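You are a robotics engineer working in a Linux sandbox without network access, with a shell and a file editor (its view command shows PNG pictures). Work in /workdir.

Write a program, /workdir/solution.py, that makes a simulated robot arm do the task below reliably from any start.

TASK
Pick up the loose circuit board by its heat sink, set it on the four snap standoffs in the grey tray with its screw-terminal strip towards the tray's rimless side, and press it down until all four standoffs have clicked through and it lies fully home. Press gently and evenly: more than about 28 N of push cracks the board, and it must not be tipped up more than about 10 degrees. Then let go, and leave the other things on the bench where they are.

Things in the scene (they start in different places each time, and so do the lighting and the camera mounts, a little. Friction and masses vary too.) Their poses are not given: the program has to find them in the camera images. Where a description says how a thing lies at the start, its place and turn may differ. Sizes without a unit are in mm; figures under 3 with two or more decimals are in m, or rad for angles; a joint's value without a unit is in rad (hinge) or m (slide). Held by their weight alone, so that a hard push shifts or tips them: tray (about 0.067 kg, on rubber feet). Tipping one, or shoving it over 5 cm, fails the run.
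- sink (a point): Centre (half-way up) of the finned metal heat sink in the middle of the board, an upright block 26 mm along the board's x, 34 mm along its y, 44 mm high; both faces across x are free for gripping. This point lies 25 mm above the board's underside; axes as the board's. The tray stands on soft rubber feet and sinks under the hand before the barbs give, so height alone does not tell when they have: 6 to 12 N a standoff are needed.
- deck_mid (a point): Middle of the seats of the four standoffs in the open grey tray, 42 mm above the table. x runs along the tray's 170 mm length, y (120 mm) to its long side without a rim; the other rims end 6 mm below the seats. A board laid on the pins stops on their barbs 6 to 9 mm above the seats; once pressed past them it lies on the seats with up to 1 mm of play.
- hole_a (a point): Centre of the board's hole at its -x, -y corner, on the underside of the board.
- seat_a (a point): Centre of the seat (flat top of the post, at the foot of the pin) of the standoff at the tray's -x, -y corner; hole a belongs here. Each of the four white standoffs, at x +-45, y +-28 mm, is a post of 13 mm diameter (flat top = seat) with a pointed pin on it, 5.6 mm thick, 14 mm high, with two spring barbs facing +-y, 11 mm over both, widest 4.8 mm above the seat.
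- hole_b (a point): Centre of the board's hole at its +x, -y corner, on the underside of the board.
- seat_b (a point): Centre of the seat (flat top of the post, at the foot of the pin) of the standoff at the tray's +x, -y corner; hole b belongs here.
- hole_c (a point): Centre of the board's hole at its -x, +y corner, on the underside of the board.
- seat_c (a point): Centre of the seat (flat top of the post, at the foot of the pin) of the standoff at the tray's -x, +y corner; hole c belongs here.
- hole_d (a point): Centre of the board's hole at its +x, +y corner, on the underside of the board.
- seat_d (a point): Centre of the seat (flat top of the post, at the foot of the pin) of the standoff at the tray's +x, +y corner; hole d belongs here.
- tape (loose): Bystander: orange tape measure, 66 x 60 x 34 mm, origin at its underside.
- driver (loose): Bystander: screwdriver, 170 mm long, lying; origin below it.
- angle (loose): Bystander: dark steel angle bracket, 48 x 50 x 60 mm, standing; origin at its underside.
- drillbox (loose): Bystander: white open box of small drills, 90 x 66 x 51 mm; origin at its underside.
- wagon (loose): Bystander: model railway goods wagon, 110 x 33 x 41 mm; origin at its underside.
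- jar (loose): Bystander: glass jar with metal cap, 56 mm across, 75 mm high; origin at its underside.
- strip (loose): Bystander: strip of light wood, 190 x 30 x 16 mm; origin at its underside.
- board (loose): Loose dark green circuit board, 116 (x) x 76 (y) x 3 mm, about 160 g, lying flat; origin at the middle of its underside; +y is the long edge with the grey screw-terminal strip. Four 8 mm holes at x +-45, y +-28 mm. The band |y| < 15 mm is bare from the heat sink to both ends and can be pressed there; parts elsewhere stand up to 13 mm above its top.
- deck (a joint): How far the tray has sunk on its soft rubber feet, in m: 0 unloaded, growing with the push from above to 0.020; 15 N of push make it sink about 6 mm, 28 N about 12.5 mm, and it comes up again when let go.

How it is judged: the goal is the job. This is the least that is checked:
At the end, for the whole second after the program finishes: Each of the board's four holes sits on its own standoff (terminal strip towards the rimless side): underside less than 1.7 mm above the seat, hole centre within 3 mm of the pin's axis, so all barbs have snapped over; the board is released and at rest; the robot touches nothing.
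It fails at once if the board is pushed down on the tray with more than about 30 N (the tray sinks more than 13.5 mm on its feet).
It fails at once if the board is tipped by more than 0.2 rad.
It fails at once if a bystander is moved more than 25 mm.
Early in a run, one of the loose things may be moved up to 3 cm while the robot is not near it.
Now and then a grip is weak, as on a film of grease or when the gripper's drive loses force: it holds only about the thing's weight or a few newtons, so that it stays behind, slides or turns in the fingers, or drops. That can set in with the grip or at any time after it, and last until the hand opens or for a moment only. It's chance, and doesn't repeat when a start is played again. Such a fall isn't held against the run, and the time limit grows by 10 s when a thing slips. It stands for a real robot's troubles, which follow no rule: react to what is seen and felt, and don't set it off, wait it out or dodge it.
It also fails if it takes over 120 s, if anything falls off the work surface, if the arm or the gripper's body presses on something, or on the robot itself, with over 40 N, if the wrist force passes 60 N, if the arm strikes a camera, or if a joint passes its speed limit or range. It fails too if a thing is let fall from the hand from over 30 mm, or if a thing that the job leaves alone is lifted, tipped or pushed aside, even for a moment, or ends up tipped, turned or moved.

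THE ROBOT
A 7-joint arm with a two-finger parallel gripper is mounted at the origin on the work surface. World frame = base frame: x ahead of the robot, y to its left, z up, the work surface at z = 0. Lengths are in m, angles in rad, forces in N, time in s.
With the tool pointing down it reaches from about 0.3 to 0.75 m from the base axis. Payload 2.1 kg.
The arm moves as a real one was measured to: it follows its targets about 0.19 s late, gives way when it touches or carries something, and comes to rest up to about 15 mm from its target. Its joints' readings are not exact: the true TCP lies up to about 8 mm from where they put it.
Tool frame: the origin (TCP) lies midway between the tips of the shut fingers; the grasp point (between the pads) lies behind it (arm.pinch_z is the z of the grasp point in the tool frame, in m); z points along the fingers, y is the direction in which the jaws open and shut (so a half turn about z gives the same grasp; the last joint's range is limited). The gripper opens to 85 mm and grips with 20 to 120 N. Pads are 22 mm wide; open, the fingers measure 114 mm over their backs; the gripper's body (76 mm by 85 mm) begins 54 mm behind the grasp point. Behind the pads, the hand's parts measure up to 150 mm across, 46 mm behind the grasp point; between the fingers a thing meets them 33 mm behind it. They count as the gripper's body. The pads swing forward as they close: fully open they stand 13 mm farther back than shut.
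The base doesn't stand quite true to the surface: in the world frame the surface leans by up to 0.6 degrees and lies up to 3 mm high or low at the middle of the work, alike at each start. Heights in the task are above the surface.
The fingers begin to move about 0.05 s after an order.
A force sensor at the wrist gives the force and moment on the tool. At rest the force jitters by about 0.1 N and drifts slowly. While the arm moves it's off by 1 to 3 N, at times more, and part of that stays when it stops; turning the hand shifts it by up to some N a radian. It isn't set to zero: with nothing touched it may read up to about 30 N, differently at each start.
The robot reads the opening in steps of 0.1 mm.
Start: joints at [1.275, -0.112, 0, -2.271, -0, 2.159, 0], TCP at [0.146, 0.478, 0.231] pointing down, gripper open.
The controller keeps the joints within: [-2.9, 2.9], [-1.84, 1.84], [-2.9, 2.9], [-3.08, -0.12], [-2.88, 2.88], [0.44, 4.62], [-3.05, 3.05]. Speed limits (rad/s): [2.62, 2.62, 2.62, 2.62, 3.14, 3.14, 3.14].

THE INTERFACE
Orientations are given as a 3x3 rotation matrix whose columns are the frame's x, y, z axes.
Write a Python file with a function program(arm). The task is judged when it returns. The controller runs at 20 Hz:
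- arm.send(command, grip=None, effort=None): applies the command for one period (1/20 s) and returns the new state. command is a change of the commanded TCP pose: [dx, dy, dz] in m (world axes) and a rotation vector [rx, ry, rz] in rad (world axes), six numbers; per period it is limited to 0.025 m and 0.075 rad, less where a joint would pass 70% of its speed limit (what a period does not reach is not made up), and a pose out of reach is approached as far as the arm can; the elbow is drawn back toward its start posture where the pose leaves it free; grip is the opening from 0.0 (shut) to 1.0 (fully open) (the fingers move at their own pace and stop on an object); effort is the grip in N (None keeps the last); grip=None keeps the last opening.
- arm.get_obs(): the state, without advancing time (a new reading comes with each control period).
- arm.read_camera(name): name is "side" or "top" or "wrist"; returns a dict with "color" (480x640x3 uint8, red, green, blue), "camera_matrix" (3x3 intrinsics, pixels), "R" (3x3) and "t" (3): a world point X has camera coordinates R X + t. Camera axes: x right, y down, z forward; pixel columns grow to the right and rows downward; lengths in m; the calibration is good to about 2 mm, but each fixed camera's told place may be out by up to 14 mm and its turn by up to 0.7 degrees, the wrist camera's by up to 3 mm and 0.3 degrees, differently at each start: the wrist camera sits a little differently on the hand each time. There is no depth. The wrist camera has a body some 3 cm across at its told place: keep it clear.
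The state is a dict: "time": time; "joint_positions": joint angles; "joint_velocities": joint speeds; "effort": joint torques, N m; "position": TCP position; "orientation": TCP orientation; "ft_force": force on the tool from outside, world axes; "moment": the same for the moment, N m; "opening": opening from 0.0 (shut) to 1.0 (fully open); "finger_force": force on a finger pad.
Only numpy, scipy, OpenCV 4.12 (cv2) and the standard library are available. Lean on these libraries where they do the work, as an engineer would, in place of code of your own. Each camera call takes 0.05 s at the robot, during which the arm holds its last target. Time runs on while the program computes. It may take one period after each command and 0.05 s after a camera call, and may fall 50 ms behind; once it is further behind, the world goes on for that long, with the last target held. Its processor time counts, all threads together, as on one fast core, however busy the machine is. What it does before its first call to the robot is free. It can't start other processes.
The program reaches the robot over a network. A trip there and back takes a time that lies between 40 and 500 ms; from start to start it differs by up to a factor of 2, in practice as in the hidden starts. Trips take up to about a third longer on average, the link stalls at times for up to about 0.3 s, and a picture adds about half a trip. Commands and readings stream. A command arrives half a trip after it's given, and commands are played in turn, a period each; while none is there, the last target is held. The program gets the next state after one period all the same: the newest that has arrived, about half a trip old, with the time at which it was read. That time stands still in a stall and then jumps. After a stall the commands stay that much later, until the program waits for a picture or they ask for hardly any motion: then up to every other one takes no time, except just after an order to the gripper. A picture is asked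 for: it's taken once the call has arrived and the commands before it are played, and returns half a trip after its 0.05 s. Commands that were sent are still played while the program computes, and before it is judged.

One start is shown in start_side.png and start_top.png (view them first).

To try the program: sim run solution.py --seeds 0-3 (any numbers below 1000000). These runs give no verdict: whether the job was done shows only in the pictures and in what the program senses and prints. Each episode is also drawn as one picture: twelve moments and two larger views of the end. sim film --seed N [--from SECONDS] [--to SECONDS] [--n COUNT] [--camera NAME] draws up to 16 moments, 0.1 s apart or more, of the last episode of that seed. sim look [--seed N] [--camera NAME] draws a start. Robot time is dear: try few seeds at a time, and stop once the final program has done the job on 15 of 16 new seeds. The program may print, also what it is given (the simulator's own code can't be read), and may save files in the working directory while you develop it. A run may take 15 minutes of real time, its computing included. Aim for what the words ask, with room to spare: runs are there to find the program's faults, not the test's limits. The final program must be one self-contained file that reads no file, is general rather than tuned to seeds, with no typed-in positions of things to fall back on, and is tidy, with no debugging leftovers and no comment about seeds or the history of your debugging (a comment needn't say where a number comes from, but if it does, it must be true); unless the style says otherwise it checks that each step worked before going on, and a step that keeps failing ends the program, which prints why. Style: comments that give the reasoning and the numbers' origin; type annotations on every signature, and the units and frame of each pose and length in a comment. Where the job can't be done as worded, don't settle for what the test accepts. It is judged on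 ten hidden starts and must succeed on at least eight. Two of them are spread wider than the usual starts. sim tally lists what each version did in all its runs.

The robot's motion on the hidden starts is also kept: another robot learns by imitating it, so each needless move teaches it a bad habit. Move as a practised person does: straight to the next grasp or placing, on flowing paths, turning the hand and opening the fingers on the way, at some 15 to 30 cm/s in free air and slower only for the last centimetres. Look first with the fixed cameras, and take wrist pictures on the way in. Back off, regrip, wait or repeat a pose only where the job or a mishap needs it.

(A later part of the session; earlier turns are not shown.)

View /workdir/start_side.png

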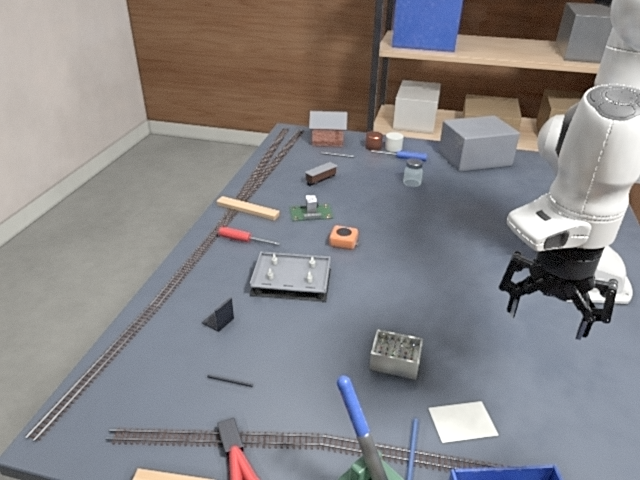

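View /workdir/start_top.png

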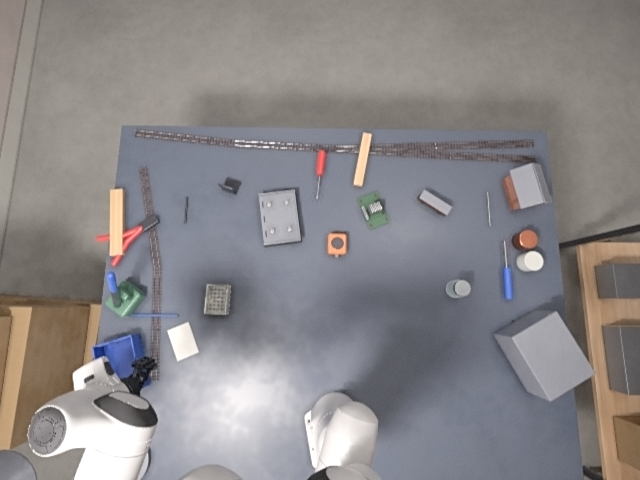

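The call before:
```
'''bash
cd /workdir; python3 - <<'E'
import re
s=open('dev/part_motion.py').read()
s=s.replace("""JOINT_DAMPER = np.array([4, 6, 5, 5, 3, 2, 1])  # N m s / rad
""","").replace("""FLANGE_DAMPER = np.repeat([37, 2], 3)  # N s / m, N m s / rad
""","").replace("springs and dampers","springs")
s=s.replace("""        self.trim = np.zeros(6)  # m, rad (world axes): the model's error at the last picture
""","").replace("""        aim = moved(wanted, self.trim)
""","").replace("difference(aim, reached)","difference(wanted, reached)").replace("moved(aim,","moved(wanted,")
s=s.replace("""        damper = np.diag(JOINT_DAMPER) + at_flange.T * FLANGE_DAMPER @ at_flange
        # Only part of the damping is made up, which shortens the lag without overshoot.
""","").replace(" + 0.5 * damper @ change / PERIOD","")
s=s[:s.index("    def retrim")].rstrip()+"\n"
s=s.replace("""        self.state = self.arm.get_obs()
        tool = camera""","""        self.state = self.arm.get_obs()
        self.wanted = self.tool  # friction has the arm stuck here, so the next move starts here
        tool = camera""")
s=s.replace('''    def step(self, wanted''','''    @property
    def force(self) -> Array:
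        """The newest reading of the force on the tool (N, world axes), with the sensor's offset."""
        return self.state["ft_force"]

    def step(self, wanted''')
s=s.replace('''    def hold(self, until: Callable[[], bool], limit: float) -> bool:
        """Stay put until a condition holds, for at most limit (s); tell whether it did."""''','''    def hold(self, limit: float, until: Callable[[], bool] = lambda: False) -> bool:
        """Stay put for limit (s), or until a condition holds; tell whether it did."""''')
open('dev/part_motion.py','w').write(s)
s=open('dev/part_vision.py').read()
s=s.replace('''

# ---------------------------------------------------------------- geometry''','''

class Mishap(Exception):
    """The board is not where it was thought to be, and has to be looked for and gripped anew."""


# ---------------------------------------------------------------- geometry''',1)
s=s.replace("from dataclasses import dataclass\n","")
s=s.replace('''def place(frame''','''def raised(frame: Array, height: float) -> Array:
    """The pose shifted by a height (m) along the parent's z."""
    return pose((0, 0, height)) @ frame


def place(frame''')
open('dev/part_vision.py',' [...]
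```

```text
seed 2: ran (22.27 s, 0.42 s of it while the program computed)
  peaks (forces smoothed over 0.04 s; joint_speed as a share of its limit): {'wrist_N': 22.07, 'joint_speed': 0.22}
  printed:
    9.6 obs True miss [-1.7  0.2  0.1  4.1 -0.2 -2. ] rel [  4.7 -17.3  46.  -12.5  13.7  22.2] holes [46.2 45.  46.9 45.8] grasp [   1.1   -0.8    9.9    2.6    3.5 1570.6] shares [0.97, 0.97, 1.0, 1.0, 0.98]
    11.1 obs True miss [ 0.   3.6 -1.6  6.2  2.5  1.3] rel [-0.2  1.5 22.2 -8.9  7.1  4.9] holes [22.4 21.6 22.8 22. ] grasp [   1.1   -0.8    9.9    1.     3.9 1570.1] shares [0.99, 0.99, 0.9]
    19.7 obs True miss [-2.2  2.   0.3  4.6  0.4 -0.5] rel [-1.3  0.3 -0.2  6.7 -0.  -1.4] holes [-0.5  0.1 -0.5  0.1] grasp [  -0.1   -0.4   10.3    5.5   -8.7 1570.5] shares [0.99, 0.99, 1.0]
    The board is home on all four standoffs.
    /workdir/data/b_96152.pkl
seed 3: ran (23.72 s, 0.38 s of it while the program computed)
  peaks (forces smoothed over 0.04 s; joint_speed as a share of its limit): {'wrist_N': 21.11, 'joint_speed': 0.5}
  printed:
    10.7 obs True miss [-2.9  4.1 -0.6 -1.4  5.3  8.4] rel [ -5.   -8.2  49.7 -20.2   7.1  40.6] holes [50.4 48.6 50.8 49. ] grasp [   -0.5     1.1     9.2    -1.1    -0.2 -1570.9] shares [0.88, 0.89, 0.91, 0.92, 0.99]
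    12.4 obs True miss [-1.9 -0.6 -2.7 -3.3  7.5 -0.7] rel [ -1.1  -2.   22.9 -16.6  -6.5   0.3] holes [23.8 22.3 23.4 22. ] grasp [   -0.5     1.2     9.4    -4.     -3.  -1570.3] shares [0.94, 0.94, 1.0]
    21.1 obs True miss [-2.5 -0.9  1.3 -5.8  2.1 -0.8] rel [ 0.4  0.  -0.2  0.  -1.3 -1.1] holes [-0.2 -0.2 -0.3 -0.3] grasp [   -2.5     0.5    12.6     0.7    37.7 -1570.7] shares [0.88, 0.88, 1.0]
    The board is home on all four standoffs.
    /workdir/data/b_42901.pkl
seed 4: ran (23.59 s, 0.38 s of it while the program computed)
  peaks (forces smoothed over 0.04 s; joint_speed as a share of its limit): {'wrist_N': 22.23, 'joint_speed': 0.49}
  printed:
    9.5 obs True miss [-0.6  0.8 -0.6  5.7  0.2 -4.2] rel [-20.9  -1.7  42.5 -16.5  -3.4 -31.8] holes [43.3 41.8 43.1 41.7] grasp [   0.8    1.5   11.     8.6   10.4 1567.4] shares [0.97, 0.97, 0.98, 0.98, 0.99]
    11.0 obs True miss [-1.   0.8 -1.9  0.8  2.8  2.2] rel [-4.  -0.5 24.2 -3.6  5.9  1.3] holes [24.2 23.9 24.5 24.2] grasp [   0.9    1.5   10.8    5.2    5.9 1569.2] shares [0.99, 1.0, 1.0]
    12.2 obs True miss [-0.   1.  -0.9  3.5  0.3 -0.1] rel [ 0.1 -0.2 21.2 -4.3  5.  -0.3] holes [21.2 20.8 21.5 21.1] grasp [   0.9    1.5   10.9    5.     4.1 1569.9] shares [0.99, 1.0, 1.0]
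    21.0 obs True miss [-3.   1.  -0.4 -0.3  1.7 -0.1] rel [-0.7 -0.2 -0.3  3.3 -3.7  1.3] holes [-0.3 -0.  -0.6 -0.3] grasp [  -0.9    1.1   10.8    7.7   -5.3 1568.5] shares [0.99, 0.99, 1.0]
    The board is home on all four standoffs.
    /workdir/data/b_11107.pkl
seed 2 drawn, picture: /workdir/pics/film_7_2.png
seed 3 drawn, picture: /workdir/pics/film_7_3.png
seed 4 drawn, picture: /workdir/pics/film_7_4.png
3 run
9.76 travel/set_down        push  0.0 lev   0 F [-0.1 -0.1 -0.1] M [0. 0. 0.] h [45.8 44.6] xy [  6.4 -15.6] roll 14 yaw 30 gap 24.9
9.93 travel/set_down        push  0.0 lev   0 F [-0.2 -0.2 -0.2] M [-0.  0.  0.] h [45.8 44.6] xy [  6.4 -15.6] roll 14 yaw 30 gap 24.9
10.08 travel/set_down        push  0.0 lev   0 F [-0.1 -0.2 -0.1] M [-0.  0. -0.] h [45.8 44.6] xy [  6.4 -15.6] roll 14 yaw 30 gap 24.9
10.22 travel/set_down        push  0.0 lev   0 F [-0.2 -0.1 -0.4] M [0. 0. 0.] h [45.8 44.5] xy [  6.2 -15.5] roll 14 yaw 30 gap 24.9
10.32 travel/set_down        push  0.0 lev   0 F [ 0.2 -0.3 -0.4] M [-0. -0. -0.] h [45.7 44.4] xy [  6.1 -15.7] roll 15 yaw 29 gap 24.9
10.52 travel/set_down        push  0.0 lev   0 F [ 0.  -0.2  0.1] M [-0. -0. -0.] h [42.5 41.4] xy [  4.9 -13.4] roll 15 yaw 22 gap 24.9
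11.20 travel/lower           push  0.0 lev   0 F [0.1 0.1 0.2] M [0. 0. 0.] h [20.4 19.7] xy [-0.7  1.9] roll 6 yaw 1 gap 24.9
11.37 travel/lower           push  0.0 lev   0 F [ 0.2 -0.2  0.1] M [ 0.  0. -0.] h [20.4 19.7] xy [-0.8  1.1] roll 6 yaw -0 gap 24.9
11.53 travel/lower           push  0.0 lev   0 F [ 0.1 -0.4 -0.1] M [-0.  0. -0.] h [20.4 19.7] xy [-0.7  1.3] roll 6 yaw 0 gap 24.9
11.67 travel/lower           push  0.0 lev   0 F [ 0.4  0.1 -0.4] M [ 0.  0. -0.] h [20.1 19.4] xy [-0.9  3.2] roll 8 yaw 2 gap 24.9
11.82 travel/lower           push  0.0 lev   0 F [0.6 0.1 0.3] M [ 0.  0. -0.] h [19.6 18.9] xy [-0.8  3.9] roll 8 yaw 2 gap 24.9
11.97 travel/lower           push  0.0 lev   0 F [0.4 0.3 0.4] M [0. 0. 0.] h [18.3 18. ] xy [-0.8  2.6] roll 5 yaw 0 gap 24.9
12.12 lean/lower             push  0.4 lev   0 F [ 0.2  0.1 -0.7] M [0.  0.1 0. ] h [15.9 15.7] xy [-1.2  1.9] roll 5 yaw -0 gap 24.9
12.21 lean/lower             push  1.6 lev   0 F [ 0.6 -0.2 -0.3] M [0.  0.1 0. ] h [14.1 13.9] xy [-1.4  1.8] roll 5 yaw -0 gap 24.9
12.38 lean/lower             push  2.8 lev   0 F [ 0.2 -0.3  0.6] M [-0.1 -0.  -0. ] h [10.8 10.6] xy [-1.1  1.9] roll 4 yaw -0 gap 24.9
12.57 lean/press_end         push  3.6 lev  15 F [ 0.5 -0.6  0.1] M [-0.2 -0.  -0. ] h [8.3 8.3] xy [-0.7  0.8] roll 3 yaw -1 gap 24.9
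12.72 lean/press_end         push  5.0 lev  38 F [ 0.8 -0.9  1.1] M [-0.2 -0.1 -0. ] h [7.5 7.4] xy [-0.8  0.4] roll 3 yaw -1 gap 24.9
12.88 lean/press_end         push  6.4 lev  43 F [ 0.6 -0.9  1.5] M [-0.2 -0.2 -0. ] h [7.3 7.3] xy [-0.8  0.4] roll 3 yaw -1 gap 24.9
13.02 lean/press_end         push  7.7 lev  43 F [ 1.1 -1.   3.1] M [-0.2 -0.4  0. ] h [7.  6.9] xy [-1.   0.3] roll 3 yaw -1 gap 24.9
13.10 lean/press_end         push  8.6 lev  43 F [ 0.9 -0.9  4.3] M [-0.3 -0.3  0. ] h [7.5 7.3] xy [-0.9  0.3] roll 2 yaw -0 gap 24.9
13.29 lean/press_end         push  9.9 lev  43 F [ 0.6 -0.4  5.9] M [-0.3 -0.3 -0. ] h [9.4 7.1] xy [-0.9  0.3] roll 3 yaw -1 gap 24.9
13.47 lean/press_end         push 11.3 lev  43 F [ 0.5 -0.8  7.8] M [-0.2 -0.4  0. ] h [10.5  6.3] xy [-0.8  0.2] roll 3 yaw -1 gap 24.9
13.54 lean/press_end         push 11.9 lev  43 F [-0.1 -0.8  8.8] M [-0.2 -0.3 -0. ] h [11.1  6.2] xy [-0.7  0.2] roll 3 yaw -1 gap 24.9
13.78 lean/press_end         push 12.5 lev  43 F [ 0.3 -0.6 10.9] M [-0.2 -0.3  0. ] h [12.7  5.8] xy [-0.5  0.1] roll 3 yaw -1 gap 24.9
13.93 lean/press_end         push 13.1 lev  43 F [ 0.  -0.6 12.7] M [-0.2 -0.2  0. ] h [13.3  5.3] xy [-0.5  0.2] roll 3 yaw -1 gap 24.9
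14.05 lean/press_end         push 13.7 lev  43 F [-1.3 -0.5 13.7] M [-0.1  0.1  0. ] h [13.4  4.8] xy [-0.3  0.1] roll 3 yaw -1 gap 24.9
14.13 lean/press_end         push 14.1 lev  43 F [ 1.8 -0.1 10.9] M [-0.4 -0.8  0. ] h [9.9 1. ] xy [-1.   0.2] roll 3 yaw -1 gap 24.9
14.38 lean/press_end         push 13.3 lev  28 F [-1.2 -0.2 13.9] M [-0.2  0.  -0. ] h [9.3 0.1] xy [-0.8  0.3] roll 1 yaw -1 gap 24.9
14.53 lean/press_end         push 12.0 lev   5 F [-1.  -0.1 13.9] M [-0.2 -0.1  0. ] h [9.3 0. ] xy [-0.8  0.3] roll 1 yaw -1 gap 24.9
14.67 lean/press_end         push 12.6 lev -17 F [-0.6  0.1 14.1] M [-0.3 -0.1  0. ] h [9.4 0.1] xy [-0.8  0.3] roll 1 yaw -1 gap 24.9
14.82 lean/press_end         push 13.2 lev -40 F [-1.9 -0.1 14.1] M [-0.2  0.2 -0. ] h [9.3 0.1] xy [-0.7  0.2] roll 1 yaw -1 gap 24.9
14.88 lean/press_end         push 13.6 lev -43 F [-2.3  0.1 14.2] M [-0.2  0.4 -0. ] h [9.2 0.1] xy [-0.6  0.3] roll 2 yaw -1 gap 24.9
15.08 lean/press_end         push 14.2 lev -43 F [-2.6  0.1 12.3] M [-0.2  0.3 -0. ] h [9.  0.5] xy [-0.6  0.3] roll 2 yaw -2 gap 24.9
15.26 lean/press_end         push 14.8 lev -43 F [-3.  -0.  13.2] M [-0.2  0.4 -0. ] h [8.2 0.1] xy [-0.5  0.4] roll 2 yaw -3 gap 24.9
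15.42 lean/press_end         push 15.4 lev -43 F [-2.7  0.2 14.3] M [-0.2  0.5  0. ] h [8.1 0.3] xy [-0.2  0.3] roll 1 yaw -2 gap 24.9
15.54 lean/press_end         push 16.0 lev -43 F [-3.4  0.1 15. ] M [-0.2  0.6  0. ] h [8.  0.3] xy [-0.2  0.3] roll 1 yaw -1 gap 24.9
15.68 lean/press_end         push 16.6 lev -43 F [-2.6  0.2 14.8] M [-0.2  0.5  0.1] h [7.4 0.1] xy [-0.3  0.3] roll 1 yaw -2 gap 24.9
15.87 lean/press_end         push 17.2 lev -43 F [-2.2 -0.  14.8] M [-0.2  0.4  0.1] h [6.9 0.4] xy [-0.3  0.3] roll 1 yaw -1 gap 24.9
16.00 lean/press_end         push 17.8 lev -43 F [-2.  -0.4 15.8] M [-0.2  0.5  0.1] h [6.7 0.5] xy [-0.3  0.3] roll 1 yaw -1 gap 24.9
16.17 lean/press_end         push 18.4 lev -43 F [-2.  -0.3 16.3] M [-0.2  0.6  0.1] h [6.5 0.4] xy [-0.4  0.3] roll 1 yaw -1 gap 24.9
16.32 lean/press_end         push 19.0 lev -43 F [-1.6 -0.4 17.1] M [-0.3  0.8  0.1] h [6.3 0.5] xy [-0.4  0.3] roll 1 yaw -1 gap 24.9
16.38 lean/press_end         push 19.4 lev -43 F [-1.5 -0.5 17.2] M [-0.3  0.8  0.1] h [6.  0.4] xy [-0.4  0.3] roll 1 yaw -1 gap 24.9
16.61 lean/press_end         push 19.8 lev -43 F [-1.2 -0.  18.1] M [-0.2  0.8  0.1] h [5.4 0.5] xy [-0.4  0.4] roll 2 yaw -2 gap 24.9
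16.76 lean/press_end         push 20.4 lev -43 F [-1.2 -0.6 18.6] M [-0.1  0.8  0.1] h [5.2 0.4] xy [-0.4  0.4] roll 1 yaw -1 gap 24.9
16.79 lean/press_end         push 20.8 lev -43 F [-1.1 -0.6 18.5] M [-0.2  0.8  0.1] h [5.1 0.3] xy [-0.4  0.4] roll 1 yaw -1 gap 24.9
17.07 lean/press_end         push 21.2 lev -43 F [-1.1 -0.5 19.5] M [-0.2  0.9  0.1] h [4.7 0.4] xy [-0.5  0.5] roll 1 yaw -1 gap 24.9
17.19 lean/press_end         push 21.8 lev -43 F [-1.5 -0.6 19.8] M [-0.2  0.9  0.1] h [4.3 0.4] xy [-0.5  0.5] roll 2 yaw -2 gap 24.9
17.33 lean/press_end         push 22.4 lev -43 F [-5.1  0.7 20.1] M [0.  0.8 0.1] h [3.7 0.1] xy [-0.5  0.5] roll 2 yaw -2 gap 24.9
17.48 lean/press_end         push 23.0 lev -43 F [-3.4 -0.1 19.6] M [-0.1  0.4  0.1] h [ 2.2 -0.7] xy [-0.6  0.5] roll 1 yaw -2 gap 24.9
17.68 lean/press_end         push 23.6 lev -43 F [-4.5 -0.1 20. ] M [-0.1  0.2  0.1] h [ 1.6 -0.6] xy [-0.7  0.6] roll 1 yaw -2 gap 24.9
17.82 lean/press_end         push 24.2 lev -43 F [-4.2  0.2 21. ] M [-0.1  0.3  0. ] h [ 1.3 -0.4] xy [-0.7  0.6] roll 1 yaw -1 gap 24.9
17.97 lean/release           push 19.7 lev -22 F [-4.2 -0.1 21.6] M [-0.1  0.4 -0. ] h [ 1.  -0.4] xy [-0.7  0.6] roll 1 yaw -0 gap 24.9
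18.11 lean/release           push 15.2 lev -11 F [-4.4  0.3 22.6] M [-0.1  0.4  0. ] h [ 0.5 -0.3] xy [-0.7  0.7] roll 2 yaw -1 gap 24.9
18.26 lean/release           push 10.7 lev  -6 F [-2.8  0.4 23.9] M [-0.2  0.6 -0. ] h [0.1 0.2] xy [-0.8  0.8] roll 3 yaw -1 gap 24.9
18.41 lean/release           push  6.2 lev  -3 F [-2.7  0.3 22.9] M [-0.2  0.9 -0. ] h [-0.4  0. ] xy [-0.7  0.8] roll 3 yaw -0 gap 24.9
18.57 lean/release           push  1.7 lev  -2 F [ 0.2 -0.3 17.1] M [-0.4  0.1 -0. ] h [-0.9 -0.4] xy [-0.8  0.8] roll 3 yaw -0 gap 24.9
18.73 hold/release           push  0.0 lev   0 F [ 1.3 -1.2 12.1] M [-0.6 -0.2 -0. ] h [-0.4  0.1] xy [-0.7  0.8] roll 3 yaw -1 gap 24.9
18.87 hold/release           push  0.0 lev   0 F [ 1.3 -1.5  8.1] M [-0.7 -0.2 -0. ] h [-0.4  0.1] xy [-0.6  0.8] roll 3 yaw -1 gap 24.9
18.97 hold/release           push  0.0 lev   0 F [ 0.8 -0.7  5. ] M [-0.5 -0.2  0. ] h [-0.4  0.2] xy [-0.5  0.7] roll 3 yaw -1 gap 24.9
19.88 travel/run             push  0.0 lev   0 F [0.2 0.3 1.4] M [0. 0. 0.] h [-0.5  0.1] xy [-1.4  0.3] roll -0 yaw -1 gap 56.0
20.04 travel/run             push  0.0 lev   0 F [0.2 0.3 1.4] M [0. 0. 0.] h [-0.5  0.1] xy [-1.4  0.3] roll -0 yaw -1 gap 56.0
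20.19 travel/run             push  0.0 lev   0 F [0.3 0.2 1.4] M [0. 0. 0.] h [-0.5  0.1] xy [-1.4  0.3] roll -0 yaw -1 gap 56.0
20.24 travel/run             push  0.0 lev   0 F [0.2 0.3 1.1] M [0.  0.1 0. ] h [-0.4  0.1] xy [-1.7  0.3] roll 0 yaw -1 gap 56.0
20.48 travel/run             push  0.0 lev   0 F [0.3 0.6 0.8] M [0. 0. 0.] h [4.5 4.6] xy [-3.1  0.5] roll 1 yaw -1 gap 56.0
data/b_96152.pkl entry xy,yaw [-1.4  1.8 -0.5] maxF 23.9 maxlat 5.2 maxtilt 0.103 minz -10.7 T 20.6
9.68 travel/set_down        push  0.0 lev   0 F [-0.1 -0.9  0.3] M [0. 0. 0.] h [42.7 41.1] xy [-20.1   0.7] roll -3 yaw 2 gap 24.9
9.83 travel/set_down        push  0.0 lev   0 F [ 0.  -1.1  0.1] M [-0. -0.  0.] h [42.7 41.1] xy [-20.1   0.6] roll -3 yaw 3 gap 24.9
9.97 travel/set_down        push  0.0 lev   0 F [ 0.1 -1.2  0.2] M [-0. -0.  0.] h [42.7 41.1] xy [-20.1   0.6] roll -3 yaw 3 gap 24.9
10.11 travel/set_down        push  0.0 lev   0 F [-0.1 -1.   0.1] M [-0. -0.  0.] h [42.7 41.1] xy [-20.1   0.6] roll -3 yaw 3 gap 24.9
10.28 travel/set_down        push  0.0 lev   0 F [-0.7 -1.3  0.4] M [-0.  0.  0.] h [42.1 40.5] xy [-20.1   0.1] roll -3 yaw 2 gap 24.9
10.43 travel/set_down        push  0.0 lev   0 F [-1.1 -1.1  0.3] M [-0.  0. -0.] h [39.6 38.4] xy [-17.4   0. ] roll -2 yaw 2 gap 24.9
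11.15 travel/set_down        push  0.0 lev   0 F [-0.5 -1.   0.4] M [-0.  0. -0.] h [21.4 21.3] xy [-0.3 -0. ] roll 6 yaw 1 gap 24.9
11.32 travel/set_down        push  0.0 lev   0 F [-0.8 -0.9  0.2] M [-0.  0. -0.] h [21.6 21.5] xy [-0.  0.] roll 6 yaw 1 gap 24.9
11.47 travel/set_down        push  0.0 lev   0 F [-0.7 -0.9  0.4] M [-0.   0.1 -0. ] h [21.6 21.4] xy [-0.1  0.1] roll 6 yaw 1 gap 24.9
12.25 travel/lower           push  0.0 lev   0 F [ 0.   0.2 -0.1] M [0. 0. 0.] h [21.4 21. ] xy [-0.1  0.9] roll 5 yaw -0 gap 24.9
12.36 travel/lower           push  0.0 lev   0 F [0.  0.1 0.1] M [-0.  0.  0.] h [21.4 21. ] xy [-0.1  0.9] roll 5 yaw -0 gap 24.9
12.54 travel/lower           push  0.0 lev   0 F [ 0.   0.1 -0.1] M [-0.  0.  0.] h [21.4 21. ] xy [-0.1  0.9] roll 5 yaw -0 gap 24.9
12.69 travel/lower           push  0.0 lev   0 F [0.  0.1 0.1] M [-0.  0.  0.] h [21.4 21. ] xy [-0.1  1. ] roll 5 yaw -0 gap 24.9
12.82 travel/lower           push  0.0 lev   0 F [ 0.  -0.1  0.1] M [-0.  0.  0.] h [21.3 20.8] xy [-0.2  1.2] roll 5 yaw 0 gap 24.9
13.00 travel/lower           push  0.0 lev   0 F [0.1 0.  0.4] M [-0.  0. -0.] h [19.9 19.6] xy [-0.3  0.6] roll 2 yaw -1 gap 24.9
13.15 lean/lower             push  0.4 lev   0 F [-0.2 -0.1  0.1] M [ 0.   0.1 -0. ] h [17.2 17. ] xy [-0.8  0.3] roll 1 yaw -1 gap 24.9
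13.31 lean/lower             push  1.6 lev   0 F [-0.3  0.2  0.6] M [ 0.  0. -0.] h [13.3 13.1] xy [-1.1  0.2] roll 1 yaw -1 gap 24.9
13.43 lean/lower             push  2.8 lev   0 F [-0.3  0.5  0. ] M [ 0.   0.1 -0. ] h [10.4 10.2] xy [-1.1  0.2] roll 1 yaw -1 gap 24.9
13.57 lean/press_end         push  3.7 lev  22 F [-0.2 -0.   1.5] M [-0.  0. -0.] h [7.5 7.3] xy [-0.9  0.2] roll 1 yaw -1 gap 24.9
13.72 lean/press_end         push  5.1 lev  43 F [-0.9 -0.1  2.3] M [-0.1  0.1 -0. ] h [7.3 7.2] xy [-0.8  0.2] roll 1 yaw -1 gap 24.9
13.82 lean/press_end         push  6.4 lev  43 F [-0.4 -0.1  2.6] M [-0.  0.  0.] h [7.2 7.1] xy [-0.8  0.2] roll 1 yaw -1 gap 24.9
14.03 lean/press_end         push  7.8 lev  43 F [ 0.  -0.6  4.5] M [-0.2 -0.2 -0. ] h [7.8 7.6] xy [-0.9  0.3] roll 1 yaw -1 gap 24.9
14.21 lean/press_end         push  9.1 lev  43 F [ 0.5 -0.1  5.4] M [-0.  -0.3 -0. ] h [9.3 7.5] xy [-1.1  0.1] roll 2 yaw -1 gap 24.9
14.35 lean/press_end         push 10.4 lev  43 F [-0.2 -0.4  7.1] M [-0.1 -0.3 -0. ] h [10.4  6.9] xy [-1.1 -0.1] roll 2 yaw -0 gap 24.9
14.51 lean/press_end         push 11.5 lev  43 F [ 0.1 -0.6  9.6] M [-0.1 -0.3 -0. ] h [11.8  6.8] xy [-1.  -0.1] roll 2 yaw -0 gap 24.9
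< truncated 92 characters >  6.4] xy [-1.  -0.2] roll 2 yaw -1 gap 24.9
14.78 lean/press_end         push 12.7 lev  43 F [-0.3 -1.1 12. ] M [-0.1 -0.2  0. ] h [13.1  5.7] xy [-1.  -0.2] roll 2 yaw -1 gap 24.9
14.96 lean/press_end         push 13.3 lev  43 F [-1.3 -1.  13. ] M [-0.3 -0.6  0. ] h [12.5  3.8] xy [-1.4 -0.4] roll 1 yaw -1 gap 24.9
15.11 lean/press_end         push 13.9 lev  43 F [-1.7 -0.9 14.1] M [-0.3  0.1 -0. ] h [9.4 0.3] xy [-1.3 -0.3] roll 1 yaw -0 gap 24.9
15.23 lean/press_end         push 12.0 lev  20 F [-1.7 -0.7 14.6] M [-0.2  0.2 -0. ] h [9.6 0.5] xy [-1.1 -0.2] roll 1 yaw -0 gap 24.9
15.38 lean/press_end         push 12.2 lev  -2 F [-1.7 -0.7 14.4] M [-0.2  0.1 -0. ] h [9.6 0.4] xy [-1.  -0.2] roll 1 yaw -0 gap 24.9
15.52 lean/press_end         push 12.8 lev -24 F [-1.3 -0.7 14.4] M [-0.2  0.  -0. ] h [9.5 0.4] xy [-1.1 -0.2] roll 1 yaw -0 gap 24.9
15.62 lean/press_end         push 13.4 lev -43 F [-1.7 -0.7 14.7] M [-0.2  0.1 -0. ] h [9.6 0.4] xy [-1.1 -0.2] roll 1 yaw -0 gap 24.9
15.86 lean/press_end         push 14.0 lev -43 F [-2.3 -0.7 13.8] M [-0.2  0.3  0. ] h [9.  0.6] xy [-0. -0.] roll 2 yaw -1 gap 24.9
15.98 lean/press_end         push 14.6 lev -43 F [-3.  -0.5 13.8] M [-0.2  0.4  0. ] h [8.4 0.2] xy [ 0.1 -0. ] roll 2 yaw -1 gap 24.9
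16.15 lean/press_end         push 15.0 lev -43 F [-4.1 -0.5 15.1] M [-0.2  0.7  0. ] h [8.4 0.4] xy [ 0.2 -0. ] roll 3 yaw -1 gap 24.9
16.30 lean/press_end         push 15.6 lev -43 F [-4.3 -0.7 15.3] M [-0.2  0.8  0. ] h [8.1 0.2] xy [ 0.2 -0. ] roll 3 yaw -1 gap 24.9
16.44 lean/press_end         push 16.2 lev -43 F [-3.8 -0.8 16.2] M [-0.3  0.7  0. ] h [7.8 0.2] xy [0.1 0. ] roll 3 yaw -0 gap 24.9
16.55 lean/press_end         push 16.8 lev -43 F [-2.6 -0.8 15.2] M [-0.3  0.5  0. ] h [7.3 0.3] xy [0. 0.] roll 4 yaw 0 gap 24.9
16.66 lean/press_end         push 17.4 lev -43 F [-2.2 -0.4 14.9] M [-0.3  0.4  0. ] h [7.1 0.4] xy [-0.  0.] roll 4 yaw 0 gap 24.9
16.88 lean/press_end         push 18.0 lev -43 F [-2.4 -0.8 16.1] M [-0.3  0.5  0. ] h [6.8 0.4] xy [-0.1  0.1] roll 5 yaw 0 gap 24.9
17.03 lean/press_end         push 18.6 lev -43 F [-2.3 -0.7 17.1] M [-0.3  0.7  0. ] h [6.7 0.5] xy [-0.1  0.1] roll 4 yaw 1 gap 24.9
17.19 lean/press_end         push 19.2 lev -43 F [-2.3 -1.1 17.9] M [-0.4  0.7  0.1] h [6.3 0.6] xy [-0.1  0.1] roll 2 yaw 1 gap 24.9
17.35 lean/press_end         push 19.8 lev -43 F [-2.  -0.7 18.5] M [-0.3  0.8  0. ] h [6.1 0.7] xy [-0.2  0.1] roll 1 yaw 1 gap 24.9
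17.51 lean/press_end         push 20.4 lev -43 F [-1.6 -0.5 19. ] M [-0.3  0.8  0. ] h [5.8 0.6] xy [-0.2  0.2] roll 1 yaw 1 gap 24.9
17.63 lean/press_end         push 21.0 lev -43 F [-1.8 -0.7 19.5] M [-0.2  0.9  0. ] h [5.6 0.6] xy [-0.2  0.2] roll 1 yaw 0 gap 24.9
17.79 lean/press_end         push 21.6 lev -43 F [-1.8 -0.2 20.2] M [-0.2  0.9  0. ] h [5.2 0.6] xy [-0.2  0.2] roll 1 yaw 0 gap 24.9
17.96 lean/press_end         push 22.2 lev -43 F [-1.9 -0.1 20.7] M [-0.1  0.9  0.1] h [4.7 0.5] xy [-0.3  0.2] roll 0 yaw 0 gap 24.9
18.10 lean/press_end         push 22.4 lev -43 F [-1.6 -0.5 21.4] M [-0.1  0.9  0. ] h [4.6 0.6] xy [-0.3  0.2] roll 0 yaw 0 gap 24.9
18.23 lean/press_end         push 22.6 lev -43 F [-1.5 -0.3 21.9] M [-0.1  1.   0. ] h [4.4 0.6] xy [-0.4  0.2] roll 0 yaw 0 gap 24.9
18.41 lean/press_end         push 22.8 lev -43 F [-1.5 -0.5 23. ] M [-0.   1.1  0. ] h [4.3 0.8] xy [-0.5  0.2] roll -0 yaw 0 gap 24.9
18.56 lean/press_end         push 22.3 lev -43 F [-1.7 -0.4 23.4] M [-0.   1.2  0. ] h [4.  0.7] xy [-0.6  0.2] roll -0 yaw -0 gap 24.9
18.68 lean/press_end         push 22.8 lev -43 F [-1.6 -0.4 23.3] M [-0.   1.2  0. ] h [3.8 0.7] xy [-0.6  0.1] roll -0 yaw -0 gap 24.9
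18.82 lean/press_end         push 23.3 lev -43 F [-1.5 -0.2 23.3] M [0.  1.2 0. ] h [3.6 0.7] xy [-0.7  0.1] roll -0 yaw -0 gap 24.9
18.95 lean/press_end         push 23.9 lev -43 F [-4.  -0.8 23.2] M [-0.1  0.7  0. ] h [ 2.2 -0.1] xy [-1.   0.1] roll -0 yaw -0 gap 24.9
19.07 lean/press_end         push 24.1 lev -43 F [-5.8 -0.8 22.5] M [-0.2  0.5 -0. ] h [ 1.3 -0.3] xy [-0.8  0.2] roll -0 yaw -0 gap 24.9
19.31 lean/release           push 21.3 lev -28 F [-3.9 -0.9 23.3] M [-0.2  0.5  0. ] h [-0.3 -0.1] xy [-0.9  0.3] roll 1 yaw -0 gap 24.9
19.43 lean/release           push 16.8 lev -14 F [-3.3 -0.7 23.9] M [-0.2  0.6  0. ] h [-0.4  0.2] xy [-0.9  0.4] roll 1 yaw -0 gap 24.9
19.58 lean/release           push 12.3 lev  -7 F [-3.3 -0.7 24. ] M [-0.2  0.6  0. ] h [-0.4  0.2] xy [-0.9  0.4] roll 1 yaw -0 gap 24.9
19.76 lean/release           push  7.8 lev  -4 F [-3.4 -0.5 23.5] M [-0.2  0.6  0. ] h [-0.6 -0. ] xy [-0.9  0.4] roll 1 yaw -0 gap 24.9
19.86 lean/release           push  3.3 lev  -2 F [-2.3 -0.4 20.9] M [-0.1  0.3  0. ] h [-0.9 -0.2] xy [-0.9  0.4] roll 1 yaw -0 gap 24.9
20.04 hold/release           push  0.0 lev   0 F [ 0.1 -0.1 13.3] M [-0.  -0.3 -0. ] h [-0.7 -0.1] xy [-0.9  0.3] roll 1 yaw -0 gap 24.9
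20.20 hold/release           push  0.0 lev   0 F [-0.1  0.   9.7] M [ 0.  -0.3 -0. ] h [-0.3  0.4] xy [-0.7  0.3] roll 1 yaw -0 gap 24.9
20.35 hold/release           push  0.0 lev   0 F [0.3 0.2 5.3] M [ 0.  -0.3  0. ] h [-0.1  0.6] xy [-0.6  0.3] roll 1 yaw -0 gap 24.9
21.12 travel/run             push  0.0 lev   0 F [-0.5 -0.3  2. ] M [ 0.   0.1 -0. ] h [-0.5 -0.2] xy [-0.7 -0.2] roll -4 yaw 1 gap 56.0
21.29 travel/run             push  0.0 lev   0 F [-0.5 -0.4  2.1] M [ 0.  0. -0.] h [-0.5 -0.2] xy [-0.7 -0.2] roll -4 yaw 1 gap 56.0
21.43 travel/run             push  0.0 lev   0 F [-0.4 -0.3  2. ] M [-0.   0.1 -0. ] h [-0.5 -0.2] xy [-0.7 -0.2] roll -4 yaw 1 gap 56.0
21.57 travel/run             push  0.0 lev   0 F [-0.5 -0.2  2.1] M [ 0.  0. -0.] h [-0.4 -0.2] xy [-0.8 -0.2] roll -4 yaw 1 gap 56.0
21.74 travel/run             push  0.0 lev   0 F [-0.7 -0.   0.7] M [ 0.  0. -0.] h [2.2 2.2] xy [-1.7 -0.1] roll -4 yaw 2 gap 56.0
21.89 travel/run             push  0.0 lev   0 F [-0.6 -0.1  1.3] M [ 0.  0. -0.] h [14.4 14.2] xy [-1.6 -0.2] roll -5 yaw 2 gap 56.0
data/b_11107.pkl entry xy,yaw [-1.   0.2 -0.9] maxF 24.1 maxlat 6.2 maxtilt 0.102 minz -10.9 T 21.9
10.93 travel/set_down        push  0.0 lev   0 F [-0.6 -0.2  0.1] M [0. 0. 0.] h [50.4 48.5] xy [-5.2 -6.9] roll 7 yaw 14 gap 25.6
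11.06 travel/set_down        push  0.0 lev   0 F [-0.6 -0.3  0.1] M [-0.  0. -0.] h [50.4 48.5] xy [-5.2 -6.9] roll 7 yaw 13 gap 25.6
11.22 travel/set_down        push  0.0 lev   0 F [-0.5 -0.3  0.1] M [-0. -0. -0.] h [50.4 48.5] xy [-5.2 -6.9] roll 7 yaw 13 gap 25.6
11.38 travel/set_down        push  0.0 lev   0 F [-0.3 -0.1  0.3] M [ 0. -0. -0.] h [50.4 48.4] xy [-5.5 -7. ] roll 6 yaw 13 gap 25.6
11.50 travel/set_down        push  0.0 lev   0 F [-0.8 -0.1 -0.3] M [-0.  0. -0.] h [50.1 48. ] xy [-6.  -7.1] roll 6 yaw 13 gap 25.6
11.62 travel/set_down        push  0.0 lev   0 F [-0.7 -0.3  0.1] M [-0.  0.  0.] h [49.3 47.1] xy [-6.2 -7.4] roll 4 yaw 14 gap 25.6
12.48 travel/lower           push  0.0 lev   0 F [-0.1 -0.1 -0.1] M [ 0.  0. -0.] h [20.  18.5] xy [-1.  -1.6] roll -7 yaw -2 gap 25.6
12.64 travel/lower           push  0.0 lev   0 F [ 0.   0.1 -0.2] M [0. 0. 0.] h [20.  18.5] xy [-1.  -1.7] roll -7 yaw -2 gap 25.6
12.79 travel/lower           push  0.0 lev   0 F [-0.1  0.1 -0.1] M [ 0.  0. -0.] h [20.  18.5] xy [-1.  -1.7] roll -7 yaw -2 gap 25.6
12.93 travel/lower           push  0.0 lev   0 F [ 0.   0.1 -0.4] M [ 0.  0. -0.] h [20.  18.5] xy [-1.  -1.7] roll -7 yaw -2 gap 25.6
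13.04 travel/lower           push  0.0 lev   0 F [-0.   0.2 -0.3] M [0. 0. 0.] h [19.9 18.4] xy [-1.2 -1.6] roll -7 yaw -2 gap 25.6
13.22 travel/lower           push  0.0 lev   0 F [-0.1 -0.1  0. ] M [ 0.  0. -0.] h [19.  18.1] xy [-0.5 -1.1] roll -4 yaw -1 gap 25.6
13.38 lean/lower             push  0.8 lev   0 F [ 0.3 -0.3  0.2] M [0. 0. 0.] h [16.7 16.2] xy [-0.9 -0.7] roll -2 yaw -1 gap 25.6
13.53 lean/lower             push  2.0 lev   0 F [ 0.1  0.  -0.6] M [ 0.   0.1 -0. ] h [13.3 12.8] xy [-1.3 -0.6] roll -2 yaw -0 gap 25.6
13.64 lean/lower             push  3.2 lev   0 F [ 0.4  0.  -0.1] M [ 0.  0. -0.] h [10.2  9.7] xy [-1.3 -0.7] roll -2 yaw -1 gap 25.6
13.82 lean/press_end         push  4.1 lev  22 F [0.1 0.  1.7] M [ 0. -0. -0.] h [7.4 7. ] xy [-0.8 -0.1] roll -1 yaw 0 gap 25.6
13.99 lean/press_end         push  5.5 lev  43 F [-0.1  0.2  2.2] M [ 0.  0. -0.] h [7.3 7. ] xy [-0.7 -0.1] roll -1 yaw 0 gap 25.6
14.12 lean/press_end         push  6.8 lev  43 F [0.2 0.6 2.8] M [ 0.1 -0.1 -0. ] h [7.2 6.9] xy [-0.8 -0.1] roll -1 yaw 0 gap 25.6
14.24 lean/press_end         push  8.2 lev  43 F [0.6 0.5 3.4] M [ 0.1 -0.2 -0. ] h [7.2 6.9] xy [-0.8 -0.1] roll -1 yaw 0 gap 25.6
14.42 lean/press_end         push  9.5 lev  43 F [ 1.1 -0.3  4.2] M [-0.  -0.5 -0. ] h [7.7 6.4] xy [-1.   0.1] roll 2 yaw -0 gap 25.6
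14.57 lean/press_end         push 10.8 lev  43 F [ 0.9 -0.4  4.3] M [-0.  -0.5 -0. ] h [7.5 4.2] xy [-1.1  0.4] roll 2 yaw -0 gap 25.6
14.72 lean/press_end         push 11.7 lev  43 F [1.1 0.  4.4] M [-0.  -0.7 -0. ] h [5.4 0.5] xy [-1.3  0.7] roll 1 yaw 0 gap 25.6
14.84 lean/press_end         push 12.1 lev  36 F [ 0.8 -0.9  6.8] M [-0.1 -0.5 -0. ] h [ 4.6 -1.7] xy [-1.5  0.7] roll 1 yaw 0 gap 25.6
14.93 lean/press_end         push 12.0 lev  13 F [ 0.5 -0.6  8.1] M [-0.2 -0.5 -0. ] h [ 5.2 -2. ] xy [-1.5  0.7] roll 0 yaw -0 gap 25.6
15.18 lean/press_end         push 12.0 lev -10 F [ 1.1 -0.6 10.2] M [-0.2 -0.5 -0. ] h [ 6.6 -2.3] xy [-1.3  0.7] roll -0 yaw -0 gap 25.7
15.32 lean/press_end         push 12.6 lev -32 F [-0.5 -0.5 11.3] M [-0.2 -0.2 -0. ] h [ 6.5 -2.8] xy [-1.1  0.8] roll -0 yaw -0 gap 25.7
15.47 lean/press_end         push 13.2 lev -43 F [-0.3 -0.7 11.5] M [-0.2 -0.2 -0. ] h [ 6.4 -3. ] xy [-1.1  0.8] roll -0 yaw -0 gap 25.7
15.57 lean/press_end         push 13.8 lev -43 F [-1.2 -0.2 11.4] M [ 0.   0.1 -0. ] h [ 6.3 -3.1] xy [-1.   0.6] roll -1 yaw -1 gap 25.7
15.68 lean/press_end         push 14.4 lev -43 F [-0.9  0.7 11.6] M [ 0.2  0.2 -0. ] h [ 5.8 -3.1] xy [-1.   0.4] roll -1 yaw -1 gap 25.7
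15.93 lean/press_end         push 15.0 lev -43 F [-1.6 -0.3 11.7] M [-0.   0.1 -0. ] h [ 4.1 -2.8] xy [-1.   0.7] roll -2 yaw -0 gap 25.7
16.07 lean/press_end         push 15.6 lev -43 F [-2.4 -0.1 11.6] M [ 0.   0.3 -0. ] h [ 3.3 -3.3] xy [-0.9  0.7] roll -1 yaw -0 gap 25.7
16.23 lean/press_end         push 16.2 lev -43 F [-2.2 -0.1 12.6] M [ 0.   0.3 -0. ] h [ 3.5 -3. ] xy [-0.9  0.7] roll -1 yaw -0 gap 25.7
16.39 lean/press_end         push 16.8 lev -43 F [-2.4 -0.1 12.7] M [ 0.   0.3 -0. ] h [ 3.3 -3.1] xy [-0.9  0.7] roll -0 yaw -0 gap 25.7
16.53 lean/press_end         push 17.4 lev -43 F [-2.4  0.  13. ] M [0.  0.3 0. ] h [ 3.1 -3.2] xy [-0.9  0.7] roll -0 yaw -0 gap 25.7
16.69 lean/press_end         push 18.0 lev -43 F [-3.1  0.1 13.9] M [ 0.1  0.4 -0. ] h [ 2.5 -3.5] xy [-0.9  0.7] roll -0 yaw -0 gap 25.7
16.84 lean/press_end         push 18.6 lev -43 F [2.  0.5 6. ] M [-0.1 -0.5 -0. ] h [-3.  -8.5] xy [-1.3  0.8] roll -2 yaw -0 gap 25.7
16.93 lean/press_end         push 19.0 lev -43 F [ 0.3  1.8 10.7] M [ 0.3  0.  -0. ] h [-2.2 -7.6] xy [-1.3  0.4] roll -2 yaw -0 gap 25.7
17.11 lean/press_end         push 19.6 lev -43 F [ 0.3  1.1 12.7] M [ 0.2  0.2 -0. ] h [-2.4 -7.7] xy [-1.4  0.5] roll -3 yaw -0 gap 25.7
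17.25 lean/press_end         push 20.2 lev -43 F [ 0.1  1.  13.5] M [ 0.2  0.3 -0. ] h [-2.5 -7.8] xy [-1.4  0.5] roll -3 yaw -0 gap 25.7
17.39 lean/press_end         push 20.8 lev -43 F [-0.6  1.  14.3] M [ 0.2  0.5 -0. ] h [-2.5 -7.8] xy [-1.3  0.5] roll -3 yaw -0 gap 25.7
17.54 lean/press_end         push 21.4 lev -43 F [-0.2  0.7 14.9] M [0.1 0.5 0. ] h [-3.  -7.9] xy [-1.4  0.5] roll -3 yaw -0 gap 25.7
17.69 lean/press_end         push 22.0 lev -43 F [ 0.   0.9 15.7] M [ 0.2  0.6 -0. ] h [-2.9 -7.7] xy [-1.4  0.5] roll -3 yaw -0 gap 25.7
17.88 lean/press_end         push 22.6 lev -43 F [ 0.2  1.1 15.8] M [0.2 0.6 0. ] h [-3.  -7.8] xy [-1.4  0.5] roll -3 yaw -0 gap 25.7
18.02 lean/press_end         push 23.2 lev -43 F [ 0.   0.7 16.6] M [0.2 0.6 0. ] h [-2.8 -7.6] xy [-1.4  0.5] roll -3 yaw -0 gap 25.7
18.14 lean/press_end         push 23.8 lev -43 F [-0.2  0.3 17.7] M [0.2 0.8 0. ] h [-3.  -7.7] xy [-1.4  0.5] roll -3 yaw -0 gap 25.7
18.27 lean/press_end         push 24.4 lev -43 F [-0.2  0.4 18.4] M [0.2 0.8 0. ] h [-3.  -7.6] xy [-1.4  0.5] roll -4 yaw -0 gap 25.7
18.48 lean/press_end         push 25.0 lev -43 F [-0.2  0.3 18.8] M [0.1 0.8 0. ] h [-3.4 -7.8] xy [-1.4  0.5] roll -4 yaw -0 gap 25.7
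18.62 lean/press_end         push 25.6 lev -43 F [-0.2  0.5 19.6] M [0.2 0.9 0. ] h [-3.5 -7.8] xy [-1.4  0.6] roll -4 yaw -0 gap 25.7
18.76 lean/press_end         push 26.2 lev -43 F [-0.5  0.7 19.9] M [0.1 0.9 0. ] h [-3.6 -7.9] xy [-1.4  0.6] roll -4 yaw -0 gap 25.7
18.93 lean/press_end         push 26.8 lev -43 F [-0.6  0.6 20.8] M [0.2 1.  0. ] h [-3.6 -7.9] xy [-1.4  0.6] roll -4 yaw -0 gap 25.7
19.03 lean/press_end         push 27.0 lev -43 F [-2.3 -0.5 19.7] M [-0.1  0.3 -0. ] h [-5.3 -9.4] xy [-2.   0.5] roll -4 yaw -0 gap 27.0
19.19 lean/release           push 22.5 lev -22 F [-3.5 -0.1 21.3] M [ 0.   0.5 -0. ] h [-6.1 -9.6] xy [-1.8  0.5] roll -3 yaw 0 gap 26.6
19.36 lean/release           push 18.0 lev -11 F [-3.9 -0.3 22.5] M [ 0.   0.5 -0. ] h [-6.  -9.3] xy [-1.7  0.6] roll -3 yaw 0 gap 26.4
19.52 lean/release           push 13.5 lev  -6 F [-3.5 -0.3 22.5] M [ 0.   0.5 -0. ] h [-6.3 -9.4] xy [-1.7  0.6] roll -3 yaw 0 gap 26.4
19.68 lean/release           push  9.0 lev  -3 F [-3.5 -0.1 22.9] M [ 0.   0.5 -0. ] h [-6.2 -9.3] xy [-1.7  0.6] roll -3 yaw 0 gap 26.4
19.77 lean/release           push  4.5 lev  -2 F [-3.3 -0.2 22.6] M [ 0.   0.4 -0. ] h [-6.4 -9.4] xy [-1.7  0.6] roll -3 yaw 0 gap 26.4
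19.93 hold/release           push  0.0 lev   0 F [-1.6  0.8 16.8] M [ 0.2 -0.2 -0. ] h [-6.6 -9.7] xy [-1.7  0.5] roll -3 yaw 0 gap 26.3
20.11 hold/release           push  0.0 lev   0 F [0.3 0.6 9.2] M [ 0.3 -0.6 -0. ] h [-6.2 -9.2] xy [-1.4  0.5] roll -3 yaw 0 gap 26.0
20.28 hold/release           push  0.0 lev   0 F [0.2 0.9 4.9] M [ 0.3 -0.7 -0. ] h [-6.1 -9. ] xy [-1.3  0.5] roll -3 yaw 0 gap 25.9
21.23 travel/run             push  0.0 lev   0 F [0.2 0.1 1.6] M [ 0.  0. -0.] h [-0.1 -0.1] xy [ 0.3 -0. ] roll -1 yaw -1 gap 56.0
21.42 travel/run             push  0.0 lev   0 F [0.2 0.  1.6] M [ 0.  0. -0.] h [-0.1 -0.1] xy [ 0.3 -0. ] roll -1 yaw -1 gap 56.0
21.57 travel/run             push  0.0 lev   0 F [0.2 0.2 1.7] M [ 0. -0. -0.] h [-0.1 -0.1] xy [ 0.3 -0. ] roll -1 yaw -1 gap 56.0
21.71 travel/run             push  0.0 lev   0 F [0.3 0.1 1.8] M [ 0. -0. -0.] h [ 0.2 -0.2] xy [-0.9 -0.4] roll -3 yaw -1 gap 56.0
21.86 travel/run             push  0.0 lev   0 F [0.5 0.1 1.1] M [ 0. -0. -0.] h [4.  3.3] xy [-1.8 -0.9] roll -4 yaw -1 gap 56.0
22.00 travel/run             push  0.0 lev   0 F [ 0.2  0.5 -0.1] M [ 0. -0. -0.] h [16.9 15.8] xy [-0.8 -1. ] roll -6 yaw -2 gap 56.0
data/b_42901.pkl entry xy,yaw [-1.2 -0.6 -0.5] maxF 22.9 maxlat 5.0 maxtilt 0.104 minz -19.3 T 22.0
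```

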